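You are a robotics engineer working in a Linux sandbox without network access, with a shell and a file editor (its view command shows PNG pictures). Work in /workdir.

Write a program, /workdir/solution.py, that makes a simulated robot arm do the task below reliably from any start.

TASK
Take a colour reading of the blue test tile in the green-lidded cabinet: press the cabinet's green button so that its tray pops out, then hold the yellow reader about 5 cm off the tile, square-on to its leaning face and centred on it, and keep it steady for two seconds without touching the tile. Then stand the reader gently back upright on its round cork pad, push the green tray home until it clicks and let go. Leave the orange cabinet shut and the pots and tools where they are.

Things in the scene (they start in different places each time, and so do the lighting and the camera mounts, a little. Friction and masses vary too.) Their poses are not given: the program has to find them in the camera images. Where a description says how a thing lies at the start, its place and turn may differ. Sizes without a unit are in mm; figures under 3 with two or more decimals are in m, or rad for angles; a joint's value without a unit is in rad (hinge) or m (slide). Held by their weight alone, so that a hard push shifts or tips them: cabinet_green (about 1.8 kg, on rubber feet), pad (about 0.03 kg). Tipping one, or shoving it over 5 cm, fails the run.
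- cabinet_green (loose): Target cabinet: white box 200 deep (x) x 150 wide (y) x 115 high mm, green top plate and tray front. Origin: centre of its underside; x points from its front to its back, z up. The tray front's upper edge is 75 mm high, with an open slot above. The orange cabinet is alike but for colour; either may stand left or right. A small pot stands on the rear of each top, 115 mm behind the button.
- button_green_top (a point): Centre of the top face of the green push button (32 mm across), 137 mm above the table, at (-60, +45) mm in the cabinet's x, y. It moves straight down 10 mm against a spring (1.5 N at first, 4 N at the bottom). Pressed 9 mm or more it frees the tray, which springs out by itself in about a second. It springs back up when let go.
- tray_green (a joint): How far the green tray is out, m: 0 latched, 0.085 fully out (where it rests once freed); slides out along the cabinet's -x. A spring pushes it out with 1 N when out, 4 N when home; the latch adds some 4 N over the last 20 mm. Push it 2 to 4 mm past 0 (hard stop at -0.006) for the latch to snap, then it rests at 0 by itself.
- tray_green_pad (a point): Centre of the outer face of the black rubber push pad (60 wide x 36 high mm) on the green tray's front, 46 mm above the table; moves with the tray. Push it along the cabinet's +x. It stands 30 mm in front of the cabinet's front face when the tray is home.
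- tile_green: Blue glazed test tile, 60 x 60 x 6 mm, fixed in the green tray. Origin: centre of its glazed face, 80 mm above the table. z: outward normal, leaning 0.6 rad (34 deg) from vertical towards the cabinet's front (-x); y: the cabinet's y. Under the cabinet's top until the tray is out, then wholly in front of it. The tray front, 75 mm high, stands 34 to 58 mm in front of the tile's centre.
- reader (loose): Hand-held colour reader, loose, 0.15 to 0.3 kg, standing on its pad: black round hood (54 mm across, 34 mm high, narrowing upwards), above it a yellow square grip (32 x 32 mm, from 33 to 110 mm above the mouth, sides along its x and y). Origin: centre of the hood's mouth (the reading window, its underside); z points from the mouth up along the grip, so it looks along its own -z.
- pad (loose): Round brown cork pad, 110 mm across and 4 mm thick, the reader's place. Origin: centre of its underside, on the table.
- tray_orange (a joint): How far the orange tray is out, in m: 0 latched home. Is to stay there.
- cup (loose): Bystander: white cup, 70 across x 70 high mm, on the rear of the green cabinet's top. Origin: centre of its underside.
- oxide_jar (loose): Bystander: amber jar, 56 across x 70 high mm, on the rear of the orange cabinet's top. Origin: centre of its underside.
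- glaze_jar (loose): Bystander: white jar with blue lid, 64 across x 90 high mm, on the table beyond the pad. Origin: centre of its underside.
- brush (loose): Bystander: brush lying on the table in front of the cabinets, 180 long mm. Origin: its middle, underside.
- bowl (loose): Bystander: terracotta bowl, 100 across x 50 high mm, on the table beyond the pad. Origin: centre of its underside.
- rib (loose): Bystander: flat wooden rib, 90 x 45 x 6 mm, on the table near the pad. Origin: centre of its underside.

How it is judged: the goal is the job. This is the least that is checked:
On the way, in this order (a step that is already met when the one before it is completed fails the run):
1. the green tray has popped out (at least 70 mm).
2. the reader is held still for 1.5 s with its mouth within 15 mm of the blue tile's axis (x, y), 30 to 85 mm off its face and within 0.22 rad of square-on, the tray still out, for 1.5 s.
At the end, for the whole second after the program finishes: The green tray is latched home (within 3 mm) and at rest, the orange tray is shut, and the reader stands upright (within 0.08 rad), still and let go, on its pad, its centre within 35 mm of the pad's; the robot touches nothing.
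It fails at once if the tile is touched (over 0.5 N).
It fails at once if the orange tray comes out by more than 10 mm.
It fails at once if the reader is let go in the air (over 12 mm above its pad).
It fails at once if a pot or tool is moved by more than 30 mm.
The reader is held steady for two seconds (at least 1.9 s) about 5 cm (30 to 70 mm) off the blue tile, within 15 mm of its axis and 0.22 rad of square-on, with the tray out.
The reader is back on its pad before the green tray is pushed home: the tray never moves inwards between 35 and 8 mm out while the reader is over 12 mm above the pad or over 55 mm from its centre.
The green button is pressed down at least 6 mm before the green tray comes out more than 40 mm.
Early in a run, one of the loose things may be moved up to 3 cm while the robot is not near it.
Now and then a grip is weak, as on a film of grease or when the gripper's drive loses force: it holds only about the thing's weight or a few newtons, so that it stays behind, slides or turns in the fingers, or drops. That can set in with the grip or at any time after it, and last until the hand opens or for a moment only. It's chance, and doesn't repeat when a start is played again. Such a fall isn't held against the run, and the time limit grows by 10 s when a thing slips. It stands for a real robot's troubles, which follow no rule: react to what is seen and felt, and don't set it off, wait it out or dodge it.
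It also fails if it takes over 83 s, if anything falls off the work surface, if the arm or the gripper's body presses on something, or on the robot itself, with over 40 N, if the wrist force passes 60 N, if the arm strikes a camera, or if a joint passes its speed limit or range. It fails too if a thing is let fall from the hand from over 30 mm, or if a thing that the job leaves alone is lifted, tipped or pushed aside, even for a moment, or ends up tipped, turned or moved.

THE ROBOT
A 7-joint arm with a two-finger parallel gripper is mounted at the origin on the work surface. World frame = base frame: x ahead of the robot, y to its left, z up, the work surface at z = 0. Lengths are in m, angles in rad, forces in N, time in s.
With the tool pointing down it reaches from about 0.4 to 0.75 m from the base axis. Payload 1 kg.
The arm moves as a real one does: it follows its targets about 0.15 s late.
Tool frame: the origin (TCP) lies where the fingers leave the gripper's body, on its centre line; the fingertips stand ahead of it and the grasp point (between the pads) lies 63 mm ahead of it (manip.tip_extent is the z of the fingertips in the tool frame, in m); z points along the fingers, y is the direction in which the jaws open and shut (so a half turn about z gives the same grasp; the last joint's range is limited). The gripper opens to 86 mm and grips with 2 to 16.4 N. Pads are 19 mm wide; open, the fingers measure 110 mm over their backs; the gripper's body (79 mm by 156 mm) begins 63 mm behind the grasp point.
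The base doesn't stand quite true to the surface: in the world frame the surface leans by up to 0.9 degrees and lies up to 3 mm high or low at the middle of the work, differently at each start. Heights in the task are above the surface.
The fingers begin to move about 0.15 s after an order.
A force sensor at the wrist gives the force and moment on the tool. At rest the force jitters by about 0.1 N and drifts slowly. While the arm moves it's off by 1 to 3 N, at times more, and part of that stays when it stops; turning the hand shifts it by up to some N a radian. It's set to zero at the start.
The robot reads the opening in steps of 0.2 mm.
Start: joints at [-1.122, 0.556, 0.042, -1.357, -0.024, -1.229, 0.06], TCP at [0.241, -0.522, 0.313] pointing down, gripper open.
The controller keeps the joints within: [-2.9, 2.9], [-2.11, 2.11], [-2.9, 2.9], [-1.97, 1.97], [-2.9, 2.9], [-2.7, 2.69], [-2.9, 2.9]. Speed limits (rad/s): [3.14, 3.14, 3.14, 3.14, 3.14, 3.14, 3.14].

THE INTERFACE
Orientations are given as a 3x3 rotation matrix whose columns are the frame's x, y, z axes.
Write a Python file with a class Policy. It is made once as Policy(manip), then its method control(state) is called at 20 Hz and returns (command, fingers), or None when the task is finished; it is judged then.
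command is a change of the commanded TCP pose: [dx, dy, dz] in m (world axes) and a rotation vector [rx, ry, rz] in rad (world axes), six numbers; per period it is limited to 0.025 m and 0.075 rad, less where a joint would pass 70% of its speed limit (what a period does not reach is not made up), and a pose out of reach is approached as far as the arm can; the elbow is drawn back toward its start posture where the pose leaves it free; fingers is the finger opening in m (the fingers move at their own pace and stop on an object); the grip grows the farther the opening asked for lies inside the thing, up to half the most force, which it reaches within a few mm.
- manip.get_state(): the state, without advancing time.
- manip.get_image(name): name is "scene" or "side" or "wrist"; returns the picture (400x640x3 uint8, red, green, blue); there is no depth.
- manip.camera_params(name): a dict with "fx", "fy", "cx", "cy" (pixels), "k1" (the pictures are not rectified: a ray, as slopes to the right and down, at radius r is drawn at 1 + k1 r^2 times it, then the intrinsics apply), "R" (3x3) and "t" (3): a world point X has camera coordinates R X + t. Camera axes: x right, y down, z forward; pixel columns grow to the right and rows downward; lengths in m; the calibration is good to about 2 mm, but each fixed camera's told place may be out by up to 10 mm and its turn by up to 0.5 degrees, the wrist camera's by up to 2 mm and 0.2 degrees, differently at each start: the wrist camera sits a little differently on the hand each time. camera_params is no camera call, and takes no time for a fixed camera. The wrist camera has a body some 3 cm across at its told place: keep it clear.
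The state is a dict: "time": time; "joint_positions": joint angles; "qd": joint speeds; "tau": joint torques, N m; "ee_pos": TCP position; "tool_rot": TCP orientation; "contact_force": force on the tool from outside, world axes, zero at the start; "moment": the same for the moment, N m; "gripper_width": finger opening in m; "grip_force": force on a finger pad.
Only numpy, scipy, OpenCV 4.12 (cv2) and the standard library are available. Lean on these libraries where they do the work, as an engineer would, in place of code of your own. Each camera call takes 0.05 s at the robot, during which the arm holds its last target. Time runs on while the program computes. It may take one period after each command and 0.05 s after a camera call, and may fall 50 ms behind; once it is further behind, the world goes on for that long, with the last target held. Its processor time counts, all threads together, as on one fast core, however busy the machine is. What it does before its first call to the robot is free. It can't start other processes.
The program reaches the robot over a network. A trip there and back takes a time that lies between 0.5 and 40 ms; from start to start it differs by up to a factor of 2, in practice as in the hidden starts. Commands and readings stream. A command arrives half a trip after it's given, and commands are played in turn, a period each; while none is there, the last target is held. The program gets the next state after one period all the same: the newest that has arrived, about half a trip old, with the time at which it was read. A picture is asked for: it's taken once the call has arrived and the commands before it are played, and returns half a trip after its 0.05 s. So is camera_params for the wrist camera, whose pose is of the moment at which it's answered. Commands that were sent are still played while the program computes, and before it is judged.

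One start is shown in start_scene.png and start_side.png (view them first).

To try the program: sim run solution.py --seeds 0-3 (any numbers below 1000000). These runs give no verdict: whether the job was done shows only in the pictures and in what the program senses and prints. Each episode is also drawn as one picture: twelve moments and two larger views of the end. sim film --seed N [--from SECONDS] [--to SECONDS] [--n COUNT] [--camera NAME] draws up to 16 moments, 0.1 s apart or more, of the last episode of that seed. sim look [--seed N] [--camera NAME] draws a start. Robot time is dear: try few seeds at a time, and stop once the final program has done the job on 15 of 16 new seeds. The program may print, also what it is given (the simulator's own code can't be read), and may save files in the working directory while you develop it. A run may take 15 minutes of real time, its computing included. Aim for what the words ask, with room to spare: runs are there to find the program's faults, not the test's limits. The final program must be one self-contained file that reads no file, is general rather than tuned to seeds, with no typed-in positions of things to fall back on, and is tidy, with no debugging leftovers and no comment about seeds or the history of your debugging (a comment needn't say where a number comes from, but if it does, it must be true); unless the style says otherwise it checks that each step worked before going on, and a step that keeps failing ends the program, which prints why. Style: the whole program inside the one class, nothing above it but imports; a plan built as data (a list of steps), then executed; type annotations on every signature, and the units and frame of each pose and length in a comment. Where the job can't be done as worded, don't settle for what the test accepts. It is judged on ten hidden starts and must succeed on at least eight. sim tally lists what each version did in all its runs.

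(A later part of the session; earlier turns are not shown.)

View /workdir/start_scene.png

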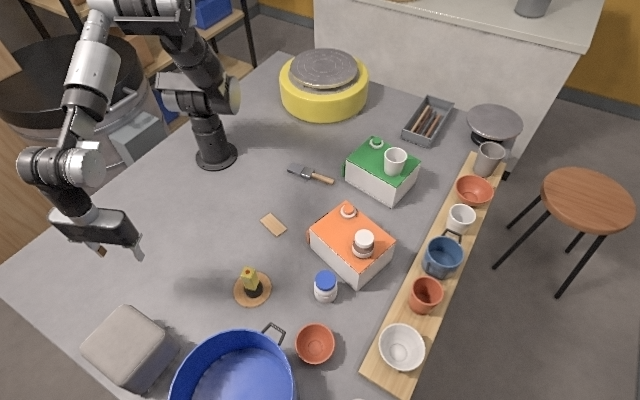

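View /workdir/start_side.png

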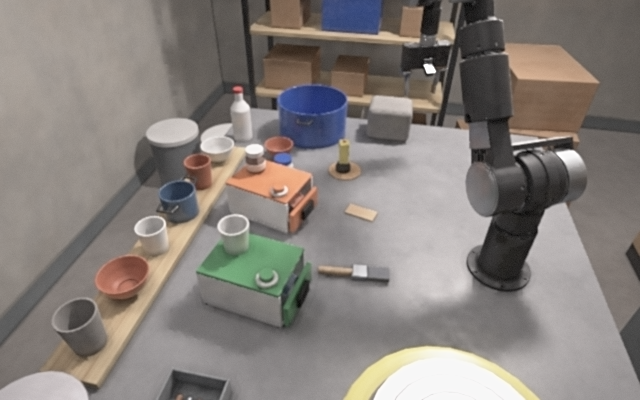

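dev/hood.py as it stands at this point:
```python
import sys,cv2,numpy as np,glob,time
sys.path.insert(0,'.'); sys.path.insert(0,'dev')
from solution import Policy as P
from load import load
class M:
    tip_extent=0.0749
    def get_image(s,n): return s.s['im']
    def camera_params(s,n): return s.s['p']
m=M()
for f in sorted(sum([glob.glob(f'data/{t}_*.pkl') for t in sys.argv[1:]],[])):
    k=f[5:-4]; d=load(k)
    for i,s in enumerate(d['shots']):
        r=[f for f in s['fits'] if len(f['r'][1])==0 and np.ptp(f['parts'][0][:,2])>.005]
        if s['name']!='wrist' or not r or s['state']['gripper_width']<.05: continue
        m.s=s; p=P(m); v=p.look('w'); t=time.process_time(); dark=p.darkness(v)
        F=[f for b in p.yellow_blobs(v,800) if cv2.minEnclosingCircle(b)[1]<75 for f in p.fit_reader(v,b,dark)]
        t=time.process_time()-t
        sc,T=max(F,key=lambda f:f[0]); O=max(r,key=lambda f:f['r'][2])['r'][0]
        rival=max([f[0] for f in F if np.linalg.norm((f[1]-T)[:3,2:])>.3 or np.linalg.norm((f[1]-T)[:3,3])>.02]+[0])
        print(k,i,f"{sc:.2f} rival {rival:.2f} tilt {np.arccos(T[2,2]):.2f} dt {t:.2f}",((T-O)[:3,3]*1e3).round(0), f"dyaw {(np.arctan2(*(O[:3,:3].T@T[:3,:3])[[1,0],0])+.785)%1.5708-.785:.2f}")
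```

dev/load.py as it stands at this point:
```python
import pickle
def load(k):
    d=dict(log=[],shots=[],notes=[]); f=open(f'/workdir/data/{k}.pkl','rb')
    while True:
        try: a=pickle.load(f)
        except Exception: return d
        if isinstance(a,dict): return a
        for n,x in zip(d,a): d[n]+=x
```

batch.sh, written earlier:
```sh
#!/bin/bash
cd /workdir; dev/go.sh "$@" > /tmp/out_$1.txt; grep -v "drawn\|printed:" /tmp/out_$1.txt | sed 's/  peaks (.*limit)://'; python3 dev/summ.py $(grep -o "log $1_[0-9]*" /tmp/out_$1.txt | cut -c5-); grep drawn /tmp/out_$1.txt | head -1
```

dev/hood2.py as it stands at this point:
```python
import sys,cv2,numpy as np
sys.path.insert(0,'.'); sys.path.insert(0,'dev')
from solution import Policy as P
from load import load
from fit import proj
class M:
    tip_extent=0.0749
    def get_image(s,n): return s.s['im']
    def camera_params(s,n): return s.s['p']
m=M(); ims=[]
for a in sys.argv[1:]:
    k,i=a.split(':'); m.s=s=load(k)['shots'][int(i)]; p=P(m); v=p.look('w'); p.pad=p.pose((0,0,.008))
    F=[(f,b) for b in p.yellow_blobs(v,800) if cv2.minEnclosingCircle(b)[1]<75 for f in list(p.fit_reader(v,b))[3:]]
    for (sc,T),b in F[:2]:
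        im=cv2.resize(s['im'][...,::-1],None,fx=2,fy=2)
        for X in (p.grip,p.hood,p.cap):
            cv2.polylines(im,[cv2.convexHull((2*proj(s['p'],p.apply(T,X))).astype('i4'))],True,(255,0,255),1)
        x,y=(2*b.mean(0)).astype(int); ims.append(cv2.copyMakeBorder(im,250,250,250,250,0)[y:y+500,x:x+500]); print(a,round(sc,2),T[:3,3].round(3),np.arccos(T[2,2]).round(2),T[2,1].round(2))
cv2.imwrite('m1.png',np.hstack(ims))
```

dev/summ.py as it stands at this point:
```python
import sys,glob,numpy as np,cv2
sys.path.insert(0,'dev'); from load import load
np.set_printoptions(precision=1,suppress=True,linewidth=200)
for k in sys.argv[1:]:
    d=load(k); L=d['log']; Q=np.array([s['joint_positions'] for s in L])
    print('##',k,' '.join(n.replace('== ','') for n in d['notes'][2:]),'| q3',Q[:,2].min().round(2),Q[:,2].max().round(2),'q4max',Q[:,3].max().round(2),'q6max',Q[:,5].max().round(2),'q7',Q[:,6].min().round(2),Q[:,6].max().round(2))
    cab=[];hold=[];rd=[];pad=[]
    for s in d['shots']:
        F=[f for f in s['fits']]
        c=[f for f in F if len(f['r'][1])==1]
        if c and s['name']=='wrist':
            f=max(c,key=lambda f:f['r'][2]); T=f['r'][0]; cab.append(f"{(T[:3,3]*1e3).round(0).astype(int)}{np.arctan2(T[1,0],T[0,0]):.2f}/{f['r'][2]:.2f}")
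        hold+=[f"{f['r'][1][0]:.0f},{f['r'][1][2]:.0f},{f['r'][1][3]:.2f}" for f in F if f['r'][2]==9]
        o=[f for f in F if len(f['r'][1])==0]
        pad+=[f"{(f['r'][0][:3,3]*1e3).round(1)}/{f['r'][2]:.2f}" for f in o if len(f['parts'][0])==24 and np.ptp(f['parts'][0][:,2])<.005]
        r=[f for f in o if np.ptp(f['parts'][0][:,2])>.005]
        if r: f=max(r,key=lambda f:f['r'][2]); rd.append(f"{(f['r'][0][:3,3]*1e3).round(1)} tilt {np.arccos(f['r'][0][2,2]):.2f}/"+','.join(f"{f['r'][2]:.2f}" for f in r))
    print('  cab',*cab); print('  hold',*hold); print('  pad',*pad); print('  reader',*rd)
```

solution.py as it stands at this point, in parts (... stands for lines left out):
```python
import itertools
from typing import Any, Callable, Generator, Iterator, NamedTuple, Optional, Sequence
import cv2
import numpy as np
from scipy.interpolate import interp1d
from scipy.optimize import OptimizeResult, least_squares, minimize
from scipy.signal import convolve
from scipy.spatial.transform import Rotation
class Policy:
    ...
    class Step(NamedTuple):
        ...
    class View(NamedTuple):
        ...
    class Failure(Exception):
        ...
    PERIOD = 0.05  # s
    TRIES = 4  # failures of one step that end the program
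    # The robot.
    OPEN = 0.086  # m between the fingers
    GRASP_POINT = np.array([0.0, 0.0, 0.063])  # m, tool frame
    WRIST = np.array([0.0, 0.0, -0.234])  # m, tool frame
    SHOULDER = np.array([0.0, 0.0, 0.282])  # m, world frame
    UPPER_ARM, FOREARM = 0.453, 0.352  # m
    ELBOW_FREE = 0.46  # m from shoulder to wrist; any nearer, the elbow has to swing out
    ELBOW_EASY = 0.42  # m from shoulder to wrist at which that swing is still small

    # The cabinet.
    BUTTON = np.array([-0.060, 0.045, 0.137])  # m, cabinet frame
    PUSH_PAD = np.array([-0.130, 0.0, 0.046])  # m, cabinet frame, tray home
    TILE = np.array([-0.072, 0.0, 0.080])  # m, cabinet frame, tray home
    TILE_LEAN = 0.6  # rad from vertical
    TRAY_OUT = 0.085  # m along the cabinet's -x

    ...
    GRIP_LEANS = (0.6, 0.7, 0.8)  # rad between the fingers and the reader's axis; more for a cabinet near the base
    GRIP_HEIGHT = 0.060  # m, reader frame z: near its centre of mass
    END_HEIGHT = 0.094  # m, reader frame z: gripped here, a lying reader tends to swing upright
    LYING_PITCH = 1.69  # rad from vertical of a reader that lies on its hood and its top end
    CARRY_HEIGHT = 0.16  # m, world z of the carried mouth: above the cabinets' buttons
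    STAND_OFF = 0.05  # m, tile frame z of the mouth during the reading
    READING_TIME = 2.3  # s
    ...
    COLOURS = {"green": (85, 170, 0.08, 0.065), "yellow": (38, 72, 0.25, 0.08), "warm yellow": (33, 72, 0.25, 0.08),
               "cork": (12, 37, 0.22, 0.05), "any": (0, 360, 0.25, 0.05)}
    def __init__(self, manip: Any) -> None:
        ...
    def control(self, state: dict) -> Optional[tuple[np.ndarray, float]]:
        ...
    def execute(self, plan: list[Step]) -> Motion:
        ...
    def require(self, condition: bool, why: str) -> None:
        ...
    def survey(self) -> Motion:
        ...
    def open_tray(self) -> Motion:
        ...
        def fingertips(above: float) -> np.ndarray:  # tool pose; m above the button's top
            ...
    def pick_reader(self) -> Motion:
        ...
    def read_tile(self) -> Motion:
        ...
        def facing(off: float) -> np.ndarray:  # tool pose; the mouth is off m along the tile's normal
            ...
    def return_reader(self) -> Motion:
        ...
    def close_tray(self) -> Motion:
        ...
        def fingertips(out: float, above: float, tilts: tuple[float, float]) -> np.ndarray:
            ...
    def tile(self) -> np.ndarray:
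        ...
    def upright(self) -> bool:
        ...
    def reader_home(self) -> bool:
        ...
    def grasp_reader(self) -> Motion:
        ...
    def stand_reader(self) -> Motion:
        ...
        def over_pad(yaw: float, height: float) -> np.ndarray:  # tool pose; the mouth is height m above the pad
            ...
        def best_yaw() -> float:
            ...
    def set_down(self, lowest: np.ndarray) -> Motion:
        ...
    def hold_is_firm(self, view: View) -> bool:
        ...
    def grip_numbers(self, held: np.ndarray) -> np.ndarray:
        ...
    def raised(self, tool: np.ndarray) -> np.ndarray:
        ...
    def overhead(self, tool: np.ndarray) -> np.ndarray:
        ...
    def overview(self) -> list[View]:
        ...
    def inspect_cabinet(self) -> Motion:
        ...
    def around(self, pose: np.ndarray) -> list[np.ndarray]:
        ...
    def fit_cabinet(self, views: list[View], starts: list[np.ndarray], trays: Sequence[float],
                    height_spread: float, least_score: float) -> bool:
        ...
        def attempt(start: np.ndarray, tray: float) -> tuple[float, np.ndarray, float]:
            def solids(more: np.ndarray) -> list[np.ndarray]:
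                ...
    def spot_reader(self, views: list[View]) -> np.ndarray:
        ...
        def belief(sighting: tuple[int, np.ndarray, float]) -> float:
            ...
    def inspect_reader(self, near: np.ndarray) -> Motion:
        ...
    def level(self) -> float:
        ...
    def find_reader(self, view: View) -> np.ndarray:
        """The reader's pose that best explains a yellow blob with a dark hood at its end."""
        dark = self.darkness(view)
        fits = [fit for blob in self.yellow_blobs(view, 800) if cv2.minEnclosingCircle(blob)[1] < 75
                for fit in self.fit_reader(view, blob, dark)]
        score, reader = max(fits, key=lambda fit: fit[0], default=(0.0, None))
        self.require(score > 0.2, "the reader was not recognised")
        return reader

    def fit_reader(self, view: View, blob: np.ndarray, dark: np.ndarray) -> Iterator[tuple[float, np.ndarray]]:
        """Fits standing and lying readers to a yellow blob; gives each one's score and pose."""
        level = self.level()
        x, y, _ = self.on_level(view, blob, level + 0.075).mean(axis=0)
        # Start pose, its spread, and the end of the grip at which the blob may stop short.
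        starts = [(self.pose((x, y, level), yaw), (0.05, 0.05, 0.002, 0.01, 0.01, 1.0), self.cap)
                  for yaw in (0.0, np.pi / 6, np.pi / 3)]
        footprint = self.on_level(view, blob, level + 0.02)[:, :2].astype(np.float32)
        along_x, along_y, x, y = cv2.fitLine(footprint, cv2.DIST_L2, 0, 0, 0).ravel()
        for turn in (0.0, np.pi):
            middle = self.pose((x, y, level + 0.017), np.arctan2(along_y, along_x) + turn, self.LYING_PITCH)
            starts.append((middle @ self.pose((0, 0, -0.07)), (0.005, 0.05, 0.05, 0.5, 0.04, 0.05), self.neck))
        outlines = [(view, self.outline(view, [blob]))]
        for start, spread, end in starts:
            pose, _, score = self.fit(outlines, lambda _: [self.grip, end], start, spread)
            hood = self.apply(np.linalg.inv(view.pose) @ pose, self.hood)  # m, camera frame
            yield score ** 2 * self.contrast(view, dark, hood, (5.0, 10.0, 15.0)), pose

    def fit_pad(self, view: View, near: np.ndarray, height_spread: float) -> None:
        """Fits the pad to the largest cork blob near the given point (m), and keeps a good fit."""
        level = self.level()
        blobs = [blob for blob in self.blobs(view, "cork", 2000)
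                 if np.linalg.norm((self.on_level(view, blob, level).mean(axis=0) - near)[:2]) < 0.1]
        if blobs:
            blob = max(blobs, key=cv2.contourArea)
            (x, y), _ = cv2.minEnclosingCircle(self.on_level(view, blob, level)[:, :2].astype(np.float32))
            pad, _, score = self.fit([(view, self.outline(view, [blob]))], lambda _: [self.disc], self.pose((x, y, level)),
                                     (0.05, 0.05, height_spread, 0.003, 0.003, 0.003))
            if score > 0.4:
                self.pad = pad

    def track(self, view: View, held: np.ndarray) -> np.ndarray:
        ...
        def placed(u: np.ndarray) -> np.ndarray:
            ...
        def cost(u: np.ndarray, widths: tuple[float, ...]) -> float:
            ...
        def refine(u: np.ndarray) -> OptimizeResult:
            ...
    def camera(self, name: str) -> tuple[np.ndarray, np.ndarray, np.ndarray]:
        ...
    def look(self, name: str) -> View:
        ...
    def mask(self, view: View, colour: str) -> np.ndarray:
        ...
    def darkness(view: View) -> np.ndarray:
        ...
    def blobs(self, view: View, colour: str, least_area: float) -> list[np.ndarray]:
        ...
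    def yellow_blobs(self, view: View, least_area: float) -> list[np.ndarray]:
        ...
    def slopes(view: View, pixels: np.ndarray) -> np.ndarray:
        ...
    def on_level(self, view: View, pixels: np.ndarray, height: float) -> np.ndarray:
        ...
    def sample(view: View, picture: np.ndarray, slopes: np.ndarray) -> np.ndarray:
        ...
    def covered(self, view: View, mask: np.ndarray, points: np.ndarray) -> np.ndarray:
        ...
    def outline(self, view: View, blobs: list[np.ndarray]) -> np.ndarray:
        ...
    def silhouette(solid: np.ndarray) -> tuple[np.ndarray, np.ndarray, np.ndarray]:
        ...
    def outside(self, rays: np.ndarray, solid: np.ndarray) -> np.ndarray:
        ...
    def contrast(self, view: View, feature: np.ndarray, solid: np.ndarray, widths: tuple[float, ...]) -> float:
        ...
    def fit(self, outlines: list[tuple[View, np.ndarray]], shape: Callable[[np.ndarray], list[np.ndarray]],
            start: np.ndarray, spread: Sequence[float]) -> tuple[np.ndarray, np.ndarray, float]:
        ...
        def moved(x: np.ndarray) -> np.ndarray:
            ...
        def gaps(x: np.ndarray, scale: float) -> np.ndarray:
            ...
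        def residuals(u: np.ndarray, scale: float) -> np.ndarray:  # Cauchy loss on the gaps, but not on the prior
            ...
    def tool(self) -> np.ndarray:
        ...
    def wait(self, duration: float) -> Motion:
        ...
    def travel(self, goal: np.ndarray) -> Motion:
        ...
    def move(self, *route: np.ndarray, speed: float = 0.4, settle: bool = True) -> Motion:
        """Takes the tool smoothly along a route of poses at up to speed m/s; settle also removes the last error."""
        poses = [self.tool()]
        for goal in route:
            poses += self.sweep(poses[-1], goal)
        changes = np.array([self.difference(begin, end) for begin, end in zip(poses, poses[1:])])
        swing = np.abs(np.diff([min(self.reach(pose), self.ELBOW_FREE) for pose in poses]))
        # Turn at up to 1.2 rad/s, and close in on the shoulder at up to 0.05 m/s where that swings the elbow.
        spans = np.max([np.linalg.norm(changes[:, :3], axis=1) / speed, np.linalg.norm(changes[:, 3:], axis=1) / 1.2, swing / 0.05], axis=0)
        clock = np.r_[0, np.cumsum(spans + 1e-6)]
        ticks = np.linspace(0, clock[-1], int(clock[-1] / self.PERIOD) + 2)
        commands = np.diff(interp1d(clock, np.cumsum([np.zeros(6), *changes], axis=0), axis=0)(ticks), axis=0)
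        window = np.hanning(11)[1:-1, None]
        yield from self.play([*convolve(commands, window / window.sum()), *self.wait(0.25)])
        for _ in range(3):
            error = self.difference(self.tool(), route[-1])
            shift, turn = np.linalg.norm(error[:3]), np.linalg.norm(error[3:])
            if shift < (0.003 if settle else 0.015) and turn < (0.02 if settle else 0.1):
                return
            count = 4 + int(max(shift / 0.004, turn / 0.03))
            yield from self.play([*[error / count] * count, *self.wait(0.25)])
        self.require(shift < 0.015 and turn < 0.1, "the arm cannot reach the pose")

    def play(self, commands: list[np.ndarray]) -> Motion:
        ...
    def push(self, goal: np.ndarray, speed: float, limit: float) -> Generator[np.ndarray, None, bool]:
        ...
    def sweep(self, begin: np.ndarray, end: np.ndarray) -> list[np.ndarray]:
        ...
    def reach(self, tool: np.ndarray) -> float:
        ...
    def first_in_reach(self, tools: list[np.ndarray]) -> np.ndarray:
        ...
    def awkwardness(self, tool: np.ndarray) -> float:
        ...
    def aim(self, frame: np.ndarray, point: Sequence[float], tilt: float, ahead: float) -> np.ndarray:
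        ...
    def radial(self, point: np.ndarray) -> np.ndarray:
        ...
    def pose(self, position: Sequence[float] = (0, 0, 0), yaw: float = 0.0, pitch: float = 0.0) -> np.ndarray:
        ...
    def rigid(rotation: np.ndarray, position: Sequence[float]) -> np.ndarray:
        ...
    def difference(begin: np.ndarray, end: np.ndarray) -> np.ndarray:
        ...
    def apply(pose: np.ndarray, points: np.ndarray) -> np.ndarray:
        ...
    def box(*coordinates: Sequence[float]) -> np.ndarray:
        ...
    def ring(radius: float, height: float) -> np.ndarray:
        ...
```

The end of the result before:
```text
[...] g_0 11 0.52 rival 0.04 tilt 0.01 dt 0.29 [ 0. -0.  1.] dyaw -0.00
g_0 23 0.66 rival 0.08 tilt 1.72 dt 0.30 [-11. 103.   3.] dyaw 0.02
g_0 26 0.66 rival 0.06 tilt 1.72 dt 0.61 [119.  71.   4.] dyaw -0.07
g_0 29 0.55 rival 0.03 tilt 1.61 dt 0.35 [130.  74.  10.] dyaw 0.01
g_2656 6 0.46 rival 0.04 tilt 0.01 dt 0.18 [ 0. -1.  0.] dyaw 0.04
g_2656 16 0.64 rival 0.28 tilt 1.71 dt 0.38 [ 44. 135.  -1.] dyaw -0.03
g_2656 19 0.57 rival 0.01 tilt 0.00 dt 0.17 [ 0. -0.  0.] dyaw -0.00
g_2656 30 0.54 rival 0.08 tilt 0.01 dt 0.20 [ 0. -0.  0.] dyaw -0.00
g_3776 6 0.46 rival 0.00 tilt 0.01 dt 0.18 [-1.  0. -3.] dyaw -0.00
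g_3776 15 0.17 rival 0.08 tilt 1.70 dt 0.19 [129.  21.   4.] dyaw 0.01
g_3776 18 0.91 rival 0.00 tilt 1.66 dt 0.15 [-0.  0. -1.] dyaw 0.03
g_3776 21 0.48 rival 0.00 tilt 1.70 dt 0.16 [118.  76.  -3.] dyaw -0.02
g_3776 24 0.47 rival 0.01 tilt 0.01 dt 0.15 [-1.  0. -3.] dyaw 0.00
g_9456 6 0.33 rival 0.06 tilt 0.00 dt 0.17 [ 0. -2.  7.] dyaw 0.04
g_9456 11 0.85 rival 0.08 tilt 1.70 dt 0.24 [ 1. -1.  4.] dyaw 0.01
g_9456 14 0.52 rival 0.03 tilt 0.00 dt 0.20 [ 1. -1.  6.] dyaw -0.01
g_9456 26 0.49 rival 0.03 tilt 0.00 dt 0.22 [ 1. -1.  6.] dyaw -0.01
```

```bash
cd /workdir && python3 - <<'E'
exec(open('dev/ed.py').read())
rep('yield score ** 2 * self.contrast(view, dark, hood, (5.0, 10.0, 15.0)), pose','yield score + self.contrast(view, dark, hood, (4.0, 8.0)), pose')
rep('self.require(score > 0.2, "the reader was not recognised")','self.require(score > 1.1, "the reader was not recognised")')
rep('middle @ self.pose((0, 0, -0.07))','middle @ self.pose((0, 0, -0.077))')
save()
E
python3 dev/hood.py c d e f g > /tmp/h.txt; grep "tilt 1" /tmp/h.txt; grep "tilt 0" /tmp/h.txt | sort -k3 -n | head -8;  grep "tilt 0" /tmp/h.txt | awk '{print $3-$5, $0}' | sort -n | head -8; sed -i 's/p.fit_reader(v,b)/p.fit_reader(v,b,p.darkness(v))/; s/p.cap)/p.neck)/' dev/hood2.py; python3 dev/hood2.py g_3776:15 g_3776:21
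```

View /workdir/m1.png

```text
d_3648 14 1.84 rival 1.10 tilt 1.69 dt 0.35 [0. 0. 1.] dyaw 0.00
d_3664 11 1.78 rival 1.16 tilt 1.67 dt 0.21 [ 0. -0.  2.] dyaw 0.00
d_3664 15 1.79 rival 1.14 tilt 1.68 dt 0.14 [ 0. -0.  2.] dyaw -0.01
d_3664 18 1.66 rival 1.09 tilt 1.70 dt 0.14 [100. 101.   5.] dyaw -0.06
d_3664 21 1.64 rival 1.09 tilt 1.69 dt 0.13 [106.  95.   6.] dyaw -0.06
d_3664 24 1.64 rival 1.06 tilt 1.69 dt 0.14 [115.  87.   7.] dyaw -0.04
d_4624 19 0.61 rival 0.51 tilt 1.68 dt 0.41 [1. 0. 3.] dyaw -0.00
d_4624 28 0.75 rival 0.68 tilt 1.68 dt 0.44 [-113. -293.   -2.] dyaw -0.02
d_4672 11 1.61 rival 0.74 tilt 1.71 dt 0.20 [134. -36.   7.] dyaw 0.01
d_4672 14 1.65 rival 0.74 tilt 1.70 dt 0.22 [136. -35.   8.] dyaw 0.00
d_4672 19 1.93 rival 1.25 tilt 1.69 dt 0.18 [ 2. -0.  3.] dyaw 0.02
d_4672 22 1.93 rival 1.26 tilt 1.69 dt 0.21 [1. 0. 2.] dyaw 0.00
g_0 23 1.72 rival 0.91 tilt 1.72 dt 0.28 [-11. 103.   3.] dyaw 0.02
g_0 26 1.72 rival 0.96 tilt 1.72 dt 0.60 [119.  71.   4.] dyaw -0.07
g_0 29 1.51 rival 0.86 tilt 1.61 dt 0.32 [131.  74.  10.] dyaw 0.02
g_2656 16 1.55 rival 1.15 tilt 1.71 dt 0.34 [ 44. 135.  -1.] dyaw -0.03
g_3776 15 0.94 rival 0.84 tilt 1.69 dt 0.18 [-10.  -2.   8.] dyaw 0.02
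g_3776 18 1.83 rival 1.04 tilt 1.66 dt 0.16 [-0.  0. -1.] dyaw 0.03
g_3776 21 1.32 rival 0.76 tilt 1.71 dt 0.17 [119.  76.  -4.] dyaw 0.02
g_9456 11 1.84 rival 1.02 tilt 1.70 dt 0.23 [ 1. -1.  4.] dyaw 0.01
d_4624 25 0.72 rival 0.72 tilt 0.00 dt 0.37 [-267.  166.  -23.] dyaw -0.29
d_4624 22 0.77 rival 0.63 tilt 0.00 dt 0.37 [-266.  167.  -23.] dyaw -0.34
e_8736 7 1.38 rival 0.64 tilt 0.00 dt 0.16 [-0.  0. -2.] dyaw -0.00
f_8736 6 1.38 rival 0.64 tilt 0.00 dt 0.15 [-0.  0. -2.] dyaw 0.00
e_1744 18 1.39 rival 0.71 tilt 0.00 dt 0.16 [-0. -0. -1.] dyaw -0.00
c_0 6 1.41 rival 0.83 tilt 0.01 dt 0.24 [ 0. -0.  1.] dyaw -0.00
f_1744 17 1.41 rival 0.40 tilt 0.01 dt 0.19 [-1.  0. -3.] dyaw 0.00
g_0 6 1.41 rival 0.89 tilt 0.01 dt 0.34 [0. 0. 1.] dyaw -0.00
0 d_4624 25 0.72 rival 0.72 tilt 0.00 dt 0.37 [-267.  166.  -23.] dyaw -0.29
0.14 d_4624 22 0.77 rival 0.63 tilt 0.00 dt 0.37 [-266.  167.  -23.] dyaw -0.34
0.46 e_8688 6 1.50 rival 1.04 tilt 0.00 dt 0.35 [ 0. -0.  0.] dyaw -0.00
0.52 g_0 6 1.41 rival 0.89 tilt 0.01 dt 0.34 [0. 0. 1.] dyaw -0.00
0.56 e_9616 18 1.58 rival 1.02 tilt 0.01 dt 0.35 [ 1. -1.  4.] dyaw -0.02
0.58 c_0 6 1.41 rival 0.83 tilt 0.01 dt 0.24 [ 0. -0.  1.] dyaw -0.00
0.62 e_8688 17 1.48 rival 0.86 tilt 0.00 dt 0.37 [ 1. -0.  2.] dyaw 0.00
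0.67 c_0 17 1.51 rival 0.84 tilt 0.01 dt 0.26 [0. 0. 1.] dyaw -0.00
g_3776:15 0.94 [0.282 0.005 0.036] 1.69 0.01
g_3776:15 0.83 [0.421 0.028 0.032] 1.7 -0.0
g_3776:21 0.75 [ 0.541 -0.354  0.027] 1.7 -0.05
g_3776:21 1.38 [ 0.662 -0.278  0.03 ] 1.71 0.05
```

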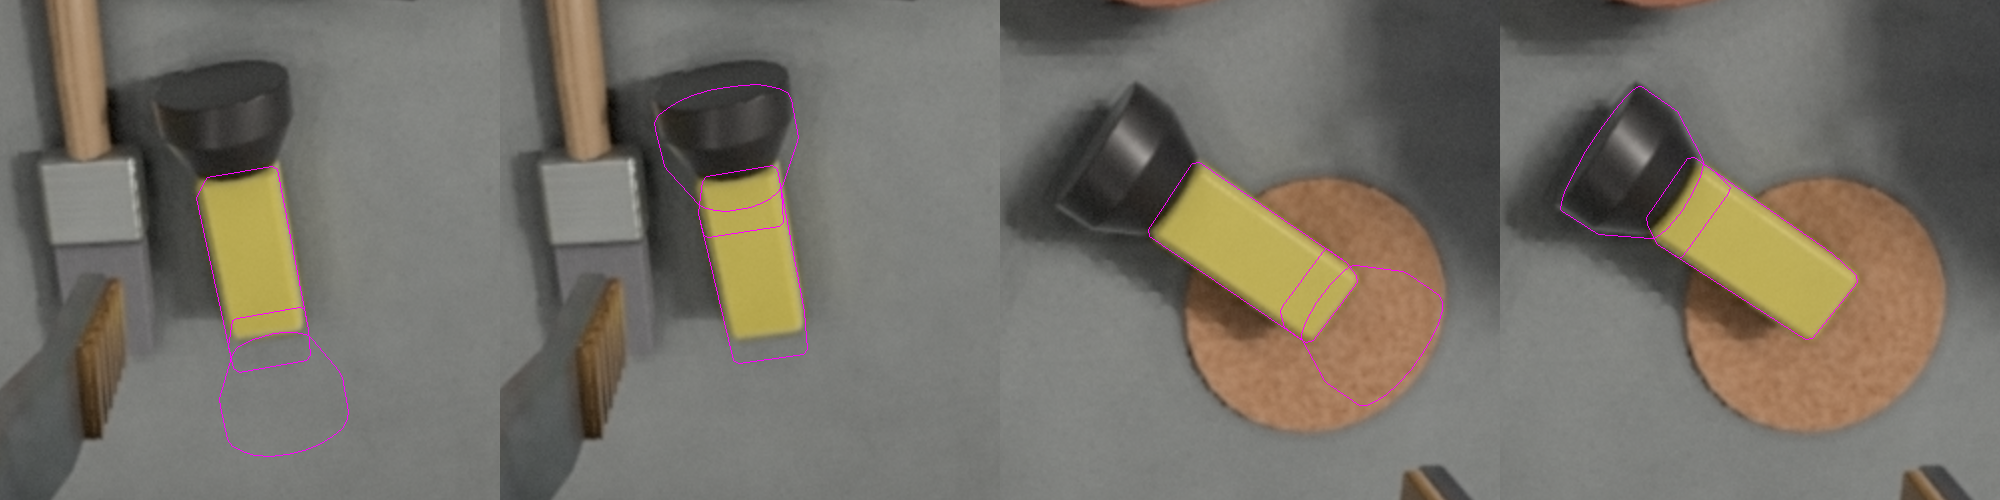

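```bash
cd /workdir && python3 - <<'E'
exec(open('dev/ed.py').read())
between('        level = self.level()\n        x, y, _ = self.on_level(view, blob, level + 0.075)','    def fit_pad(','''        def standing(_: np.ndarray) -> list[np.ndarray]:  # m, reader frame; often only the top is lit
            return [self.grip, self.cap]

        def lying(more: np.ndarray) -> list[np.ndarray]:  # m, reader frame; the hood hides more or less of the grip
            return [np.maximum(self.grip, (-1.0, -1.0, 0.037 + more[0]))]

        level = self.level()
        x, y, _ = self.on_level(view, blob, level + 0.075).mean(axis=0)
        guesses = [(standing, self.pose((x, y, level), yaw), (0.05, 0.05, 0.002, 0.01, 0.01, 1.0))
                   for yaw in (0.0, np.pi / 6, np.pi / 3)]
        footprint = self.on_level(view, blob, level + 0.02)[:, :2].astype(np.float32)
        along_x, along_y, x, y = cv2.fitLine(footprint, cv2.DIST_L2, 0, 0, 0).ravel()
        for turn in (0.0, np.pi):
            middle = self.pose((x, y, level + 0.017), np.arctan2(along_y, along_x) + turn, self.LYING_PITCH)
            guesses.append((lying, middle @ self.pose((0, 0, -0.073)), (0.005, 0.05, 0.05, 0.5, 0.04, 0.05, 0.01)))
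        outlines = [(view, self.outline(view, [blob]))]
        for shape, start, spread in guesses:
            pose, _, score = self.fit(outlines, shape, start, spread)
            hood = self.apply(np.linalg.inv(view.pose) @ pose, self.hood)  # m, camera frame
            yield score + self.contrast(view, dark, hood, (4.0, 8.0)), pose

''')
save()
E
python3 dev/hood.py c d e f g > /tmp/h.txt; grep "tilt 1" /tmp/h.txt; grep "tilt 0" /tmp/h.txt | sort -k3 -n | head -6;  grep "tilt 0" /tmp/h.txt | awk '{print $3-$5, $0}' | sort -n | head -8; python3 dev/hood2.py g_3776:15 g_3776:21
python3 - <<'E'
s=open('/workdir/dev/summ.py').read()
s=s.replace("c=[f for f in F if len(f['r'][1])==1]","c=[f for f in F if len(f['parts'])==5]").replace("o=[f for f in F if len(f['r'][1])==0]","o=[f for f in F if len(f['parts'])<3 and f['r'][2]<9]")
open('/workdir/dev/summ.py','w').write(s)
E
```

View /workdir/m1.png

```text
d_3648 14 1.86 rival 1.19 tilt 1.69 dt 0.38 [2. 0. 5.] dyaw 0.02
d_3664 11 1.78 rival 1.23 tilt 1.68 dt 0.28 [ 0. -0.  2.] dyaw -0.00
d_3664 15 1.80 rival 1.14 tilt 1.69 dt 0.19 [ 0. -0.  2.] dyaw -0.01
d_3664 18 1.79 rival 1.10 tilt 1.69 dt 0.13 [103. 103.   9.] dyaw 0.03
d_3664 21 1.79 rival 1.11 tilt 1.69 dt 0.13 [109.  96.   9.] dyaw 0.02
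d_3664 24 1.75 rival 1.09 tilt 1.69 dt 0.13 [117.  88.   9.] dyaw 0.03
d_4624 19 0.72 rival 0.55 tilt 1.63 dt 0.46 [-251.  254.   -4.] dyaw 0.22
d_4624 28 0.62 rival 0.57 tilt 1.68 dt 0.48 [1. 0. 3.] dyaw -0.00
d_4672 11 1.62 rival 0.92 tilt 1.71 dt 0.19 [135. -36.   7.] dyaw 0.02
d_4672 14 1.63 rival 0.93 tilt 1.70 dt 0.19 [136. -36.   8.] dyaw 0.01
d_4672 19 1.92 rival 1.24 tilt 1.69 dt 0.22 [ 1.  0. -0.] dyaw 0.04
d_4672 22 1.91 rival 1.24 tilt 1.69 dt 0.24 [-1.  0. -2.] dyaw 0.02
g_0 23 1.78 rival 1.02 tilt 1.68 dt 0.28 [ -6. 105.   5.] dyaw 0.03
g_0 26 1.77 rival 1.15 tilt 1.69 dt 0.62 [123.  73.   5.] dyaw -0.05
g_0 29 1.73 rival 1.10 tilt 1.69 dt 0.29 [122.  71.   8.] dyaw -0.03
g_2656 16 1.62 rival 1.15 tilt 1.69 dt 0.34 [ 46. 136.   3.] dyaw -0.00
g_3776 15 1.72 rival 1.10 tilt 1.69 dt 0.18 [142.  23.   6.] dyaw 0.01
g_3776 18 1.82 rival 1.03 tilt 1.67 dt 0.22 [-0.  0. -2.] dyaw 0.04
g_3776 21 1.58 rival 0.78 tilt 1.68 dt 0.17 [122.  78.   1.] dyaw 0.04
g_9456 11 1.83 rival 1.04 tilt 1.70 dt 0.27 [ 1. -0.  3.] dyaw 0.00
d_4624 25 0.72 rival 0.62 tilt 0.00 dt 0.46 [-267.  166.  -23.] dyaw -0.29
d_4624 22 0.77 rival 0.61 tilt 0.00 dt 0.43 [-266.  167.  -23.] dyaw -0.34
e_8736 7 1.38 rival 0.63 tilt 0.00 dt 0.16 [-0.  0. -2.] dyaw -0.00
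f_8736 6 1.38 rival 0.64 tilt 0.00 dt 0.15 [-0.  0. -2.] dyaw 0.00
e_1744 18 1.39 rival 0.70 tilt 0.00 dt 0.15 [-0. -0. -1.] dyaw -0.00
c_0 6 1.41 rival 0.92 tilt 0.01 dt 0.25 [ 0. -0.  1.] dyaw -0.00
0.1 d_4624 25 0.72 rival 0.62 tilt 0.00 dt 0.46 [-267.  166.  -23.] dyaw -0.29
0.16 d_4624 22 0.77 rival 0.61 tilt 0.00 dt 0.43 [-266.  167.  -23.] dyaw -0.34
0.47 g_0 6 1.41 rival 0.94 tilt 0.01 dt 0.39 [0. 0. 1.] dyaw -0.00
0.49 c_0 6 1.41 rival 0.92 tilt 0.01 dt 0.25 [ 0. -0.  1.] dyaw -0.00
0.49 f_112 6 1.44 rival 0.95 tilt 0.01 dt 0.19 [1. 1. 4.] dyaw -0.00
0.5 e_112 6 1.43 rival 0.93 tilt 0.00 dt 0.22 [ 1. -0.  3.] dyaw 0.00
0.5 e_8688 6 1.50 rival 1.00 tilt 0.00 dt 0.42 [ 0. -0.  0.] dyaw -0.00
0.56 e_9616 18 1.58 rival 1.02 tilt 0.01 dt 0.35 [ 1. -1.  4.] dyaw -0.02
g_3776:15 1.09 [0.282 0.005 0.034] 1.69 -0.0
g_3776:15 1.73 [0.434 0.03  0.034] 1.69 0.0
g_3776:21 0.78 [ 0.541 -0.354  0.034] 1.68 -0.02
g_3776:21 1.64 [ 0.665 -0.276  0.035] 1.69 0.02
```

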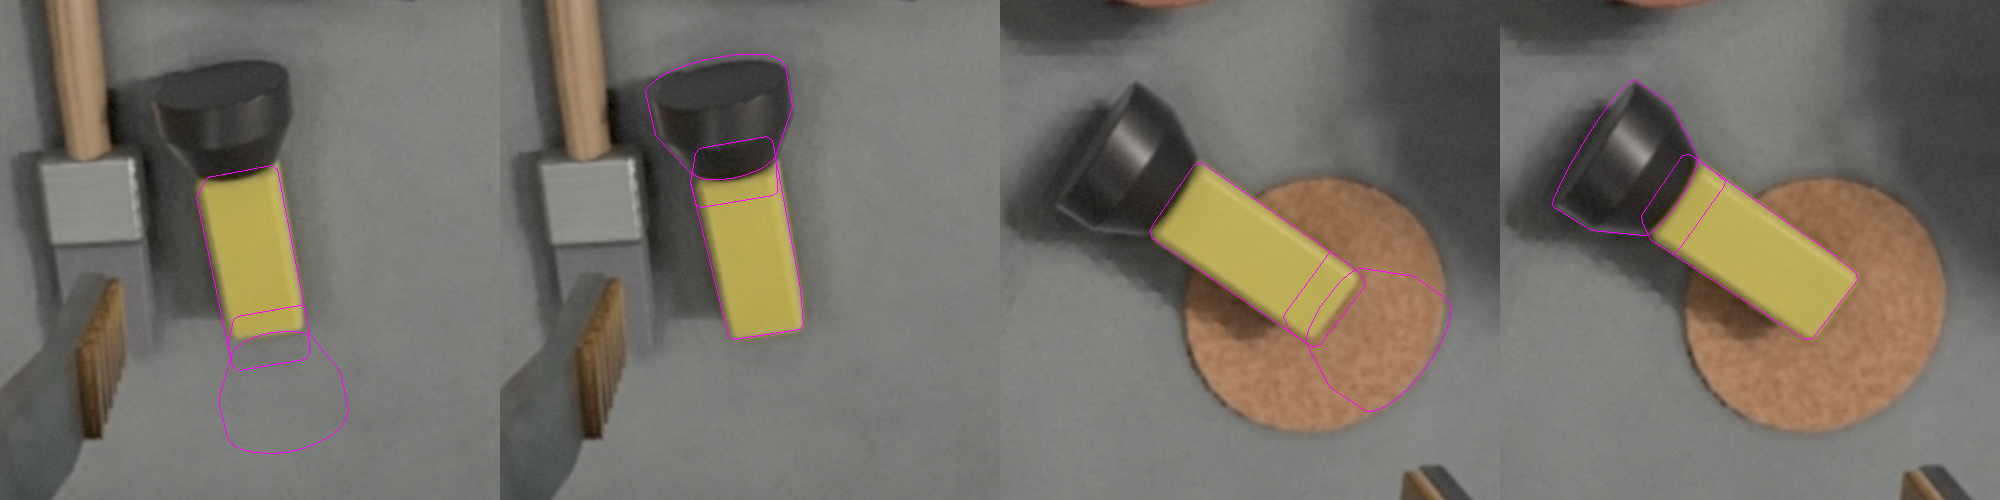

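```bash
cd /workdir && python3 - <<'E'
import sys,glob,numpy as np
sys.path.insert(0,'.'); sys.path.insert(0,'dev')
from solution import Policy as P
from load import load
p=P(None)
for f in sorted(glob.glob('data/[cefg]_*.pkl')):
    d=load(f[5:-4]); r=[p.reach(p.rigid(s['tool_rot'],s['ee_pos'])) for s in d['log']]
    i=int(np.argmax(r)); print(f[5:-4],f"{min(r):.3f} {max(r):.3f} t={d['log'][i]['time']:.0f} q4 {d['log'][i]['joint_positions'][3]:.2f}",end=' | ')
exec(open('dev/ed.py').read())
rep('''    ELBOW_EASY = 0.42  # m from shoulder to wrist at which that swing is still small
''','''    ELBOW_EASY = 0.42  # m from shoulder to wrist at which that swing is still small
    ELBOW_STRAIGHT = 0.78  # m from shoulder to wrist; any farther, the elbow may flip over
''')
rep('''        swing = np.abs(np.diff([min(self.reach(pose), self.ELBOW_FREE) for pose in poses]))
''','''        reaches = np.array([self.reach(pose) for pose in poses])
        self.require(reaches.max() < self.ELBOW_STRAIGHT, "the route is out of reach")
        swing = np.abs(np.diff(np.minimum(reaches, self.ELBOW_FREE)))
''')
save()
E
echo; dev/batch.sh h 9,11,12,14 dev/x_drop.txt
```

```text
c_0 0.434 0.659 t=29 q4 -1.26 | c_2656 0.476 0.671 t=7 q4 -1.23 | c_3648 0.495 0.688 t=27 q4 -1.09 | c_3664 0.389 0.714 t=11 q4 -0.95 | c_3776 0.479 0.688 t=31 q4 -1.06 | c_4624 0.544 0.724 t=27 q4 -0.97 | c_4672 0.413 0.631 t=0 q4 -1.36 | c_9456 0.486 0.680 t=27 q4 -1.14 | e_112 0.357 0.654 t=29 q4 -1.27 | e_1744 0.504 0.704 t=7 q4 -1.08 | e_2144 0.434 0.633 t=0 q4 -1.36 | e_2752 0.449 0.665 t=10 q4 -1.16 | e_3264 0.458 0.648 t=36 q4 -1.37 | e_400 0.496 0.679 t=7 q4 -1.20 | e_6320 0.459 0.648 t=31 q4 -1.36 | e_7856 0.473 0.683 t=35 q4 -1.08 | e_8160 0.496 0.677 t=7 q4 -1.20 | e_8688 0.413 0.685 t=11 q4 -1.16 | e_8736 0.385 0.631 t=0 q4 -1.36 | e_9616 0.491 0.674 t=33 q4 -1.27 | f_112 0.389 0.692 t=11 q4 -1.06 | f_1744 0.503 0.704 t=7 q4 -1.08 | f_2752 0.424 0.664 t=10 q4 -1.17 | f_8160 0.474 0.677 t=7 q4 -1.20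 | f_8736 0.410 0.677 t=11 q4 -1.18 | g_0 0.461 0.635 t=34 q4 -1.28 | g_2656 0.403 0.668 t=7 q4 -1.24 | g_3776 0.475 0.815 t=49 q4 -0.26 | g_9456 0.432 0.799 t=31 q4 -0.51 | 
seed 9: ran (68.52 s, 3.41 s of it while the program computed)
 {'wrist_N': 12.33, 'joint_speed': 0.55}
    log h_4672
    19.0 s: 'read tile' failed: the reader fell out of the hand.
    Done after 67.1 s.
seed 11: ran (25.22 s, 1.32 s of it while the program computed)
 {'wrist_N': 27.97, 'joint_speed': 0.42}
    log h_3664
    19.1 s: 'read tile' failed: the reader fell out of the hand.
    22.7 s: 'pick reader' failed: the hand ran into something.
    22.9 s: 'pick reader' failed: the route is out of reach.
    23.3 s: 'pick reader' failed: the route is out of reach.
    23.7 s: 'pick reader' failed: the route is out of reach.
    Giving up: 'pick reader' failed 4 times.
seed 12: stopped at 93.01 s: out of time (93.01 s, 5.15 s of it while the program computed)
 {'wrist_N': 17.43, 'joint_speed': 0.66}
    log h_3776
    21.8 s: 'read tile' failed: the reader slipped during the reading.
    22.5 s: 'pick reader' failed: the reader fell out of the hand.
    43.6 s: 'pick reader' failed: the reader fell over again.
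seed 14: ran (79.06 s, 4.62 s of it while the program computed)
 {'wrist_N': 12.97, 'joint_speed': 0.4}
    log h_0
    24.6 s: 'return reader' failed: the reader fell out of the hand.
    48.3 s: 'return reader' failed: the reader does not stand in the middle of its pad.
    Done after 77.6 s.
4 run
## h_4672 7.1 pick reader 15.2 read tile 19.3 pick reader 41.5 read tile 48.5 return reader 57.0 close tray | q3 -0.47 0.48 q4max -1.37 q6max -0.44 q7 -2.36 1.18
  cab [613  61  -2]0.12/1.00 [615  60  -2]0.11/0.81 [616  64  -1]0.12/0.94 [614  62  -2]0.12/0.80 [614  62  -3]0.12/1.00
  hold -0,61,0.63 1,61,0.64 -11,98,-1.10 -11,97,-1.09 3,60,0.62 4,60,0.62 4,60,0.62 4,60,0.62 4,60,0.62 4,60,0.62 4,60,0.62 4,60,0.62 4,60,0.62 4,60,0.62
  pad [ 450.4 -277.7    4.3]/0.61 [ 448.8 -280.9    4.9]/0.61 [ 446.2 -279.3    3.8]/0.80 [ 449.1 -280.7    5.2]/0.62
  reader [ 446.4 -270.3    4.6] tilt 0.00/0.85,0.85,0.85,0.25,0.33,1.00,1.00,1.00,0.37,0.39,0.85,0.85,0.85,0.25,0.33,1.00,1.00,1.00,0.37,0.38 [354.4  66.5  29.5] tilt 1.69/0.26,0.15,0.15,0.97,0.94,0.26,0.16,0.16,0.97,0.93 [ 451.4 -271.1    1.7] tilt 0.00/1.00,1.00,1.00,0.50,0.11,0.98,0.98,0.98,0.47,0.50 [ 446.8 -276.3    3.3] tilt 0.00/1.00,1.00,1.00,0.51,0.49,0.97,0.96,0.96,0.67,0.66
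## h_3664 7.4 pick reader 17.2 read tile 19.4 pick reader 22.9 pick reader 23.3 pick reader 23.7 pick reader | q3 -0.77 0.28 q4max -0.62 q6max -0.13 q7 -1.83 0.72
  cab [541 161  -6]-0.16/1.00 [543 161  -6]-0.15/0.85
  hold 7,60,0.61 7,60,0.58
  pad [ 389.8 -362.4   -0.9]/0.61
  reader [ 400.5 -368.6    0.2] tilt 0.01/0.93,0.94,0.96,0.35,0.48,0.98,0.98,0.98,0.28,0.28,0.99,0.99,0.99,0.35,0.35,1.00,1.00,1.00,0.28,0.27 [ 542.  -149.9   30.6] tilt 1.66/0.34,0.47,0.47,1.00,1.00,0.32,0.45,0.45,1.00,1.00
## h_3776 6.9 pick reader 14.5 read tile 22.3 pick reader 22.7 pick reader 44.2 pick reader 69.2 read tile 77.6 return reader 86.3 close tray | q3 -0.48 0.58 q4max -0.83 q6max -0.5 q7 -2.45 1.58
  cab [682 -37   3]-0.10/1.00 [682 -36   2]-0.10/0.86 [681 -34   2]-0.10/0.82 [680 -35   2]-0.11/0.82 [680 -34   1]-0.10/0.86
  hold 1,62,0.59 2,62,0.57 3,63,0.59 1,62,0.58 2,62,0.58 2,62,0.59 -5,92,0.59 -2,87,1.52 -9,83,1.41 -10,95,-1.51 -13,95,-1.53 -3,67,0.59 -4,65,0.66 -3,67,0.59 -3,66,0.58 -3,67,0.59 -3,66,0.58 -3,67,0.59 -3,66,0.58 -3,67,0.58 -3,66,0.59
  pad [ 562.9 -332.8    8.5]/0.63 [ 562.5 -333.7    8.5]/0.66 [ 563.4 -333.6   10.6]/0.65 [ 564.4 -330.4    8.6]/0.62 [ 556.2 -333.4    5.4]/0.70 [ 562.2 -334.     9.3]/0.65
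  reader [ 565.4 -321.3    4.4] tilt 0.01/1.00,1.00,1.00,0.36,0.30,1.00,1.00,1.00,0.34,0.30,0.97,0.97,0.97,0.35,0.34,1.00,1.00,1.00,0.34,0.30 [380.4   2.2  30.9] tilt 1.70/0.53,0.65,0.53,0.94,0.96,0.47,0.40,0.39,0.35,0.41,0.53,0.65,0.53,0.94,0.96 [ 576.5 -330.    32.8] tilt 1.68/0.15,0.15,0.13,1.00,1.00,0.14,0.15,0.14,1.00,0.99 [ 576.  -330.7   35.7] tilt 1.68/0.47,0.31,0.47,1.00,1.00,0.47,0.31,0.47,1.00,0.98 [ 576.1 -330.9   36.6] tilt 1.68/0.32,0.15,0.47,1.00,1.00,0.46,0.46,0.46,1.00,1.00 [ 567.1 -328.3    9.9] tilt 0.00/0.90,0.90,0.90,0.33,0.33,1.00,1.00,1.00,0.32,0.32 [ 558.  -329.1    6.4] tilt 0.01/0.93,0.93,0.93,0.62,0.38,1.00,1.00,1.00,0.32,0.35
## h_0 7.1 pick reader 15.1 read tile 22.6 return reader 24.9 pick reader 35.1 read tile 35.1 return reader 48.9 pick reader 56.9 read tile 56.9 return reader 67.5 close tray | q3 -0.7 0.45 q4max -1.14 q6max -0.46 q7 -0.47 2.04
  cab [634   9   0]0.14/1.00 [634   8   1]0.14/0.87 [634  11   1]0.15/1.00 [634   8   1]0.14/0.90 [635   9   0]0.15/1.00
  hold 2,60,0.63 2,61,0.62 0,60,0.65 2,61,0.60 2,61,0.60 2,61,0.60 1,61,0.60 2,61,0.61 1,61,0.60 7,96,2.02 -2,104,0.03 6,92,1.43 6,93,1.43
  pad [ 468.1 -224.6    2.4]/0.64 [ 467.1 -224.4    3.5]/0.69 [ 466.6 -225.5    3.4]/0.68 [ 467.4 -225.5    2.8]/0.65
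  reader [ 468.5 -214.9    5.9] tilt 0.01/1.00,1.00,1.00,0.65,0.64,0.50,0.50,0.50,0.25,0.27,0.43,0.43,0.43,0.96,0.91,0.82,0.82,0.82,0.43,0.42,1.00,1.00,1.00,0.65,0.63,0.50,0.49,0.49,0.32,0.36,0.42,0.42,0.42,0.96,0.91,0.82,0.82,0.82,0.43,0.41 [365.   -0.6  34.6] tilt 1.68/0.80,0.78,0.76,0.83,0.98,0.80,0.78,0.76,0.83,0.98,0.22,0.21,0.23,0.89,0.85 [286.2 130.2  25.8] tilt 1.68/0.38,0.25,0.38,0.72,0.69,0.44,0.46,0.45,0.97,0.95,0.38,0.41,0.37,0.71,0.66,0.33,0.32,0.33,0.32,0.28,0.44,0.46,0.45,0.97,0.95,0.36,0.36,0.36,0.45,0.40 [ 387.1 -294.    31.2] tilt 1.68/0.21,0.22,0.21,1.00,0.98,0.44,0.44,0.44,0.92,0.78,0.34,0.34,0.34,0.93,0.93 [ 386.6 -294.8   31.1] tilt 1.68/0.31,0.31,0.30,1.00,0.99,0.27,0.30,0.29,0.62,0.50,0.40,0.40,0.40,0.88,0.91 [ 466.5 -219.4    4.5] tilt 0.01/1.00,1.00,1.00,0.35,0.34,0.36,0.50,0.36,0.25,0.38,0.43,0.43,0.43,0.87,0.87,0.98,0.98,0.98,0.33,0.33
seed 9 drawn, picture: /workdir/pics/film_64_9.png
```

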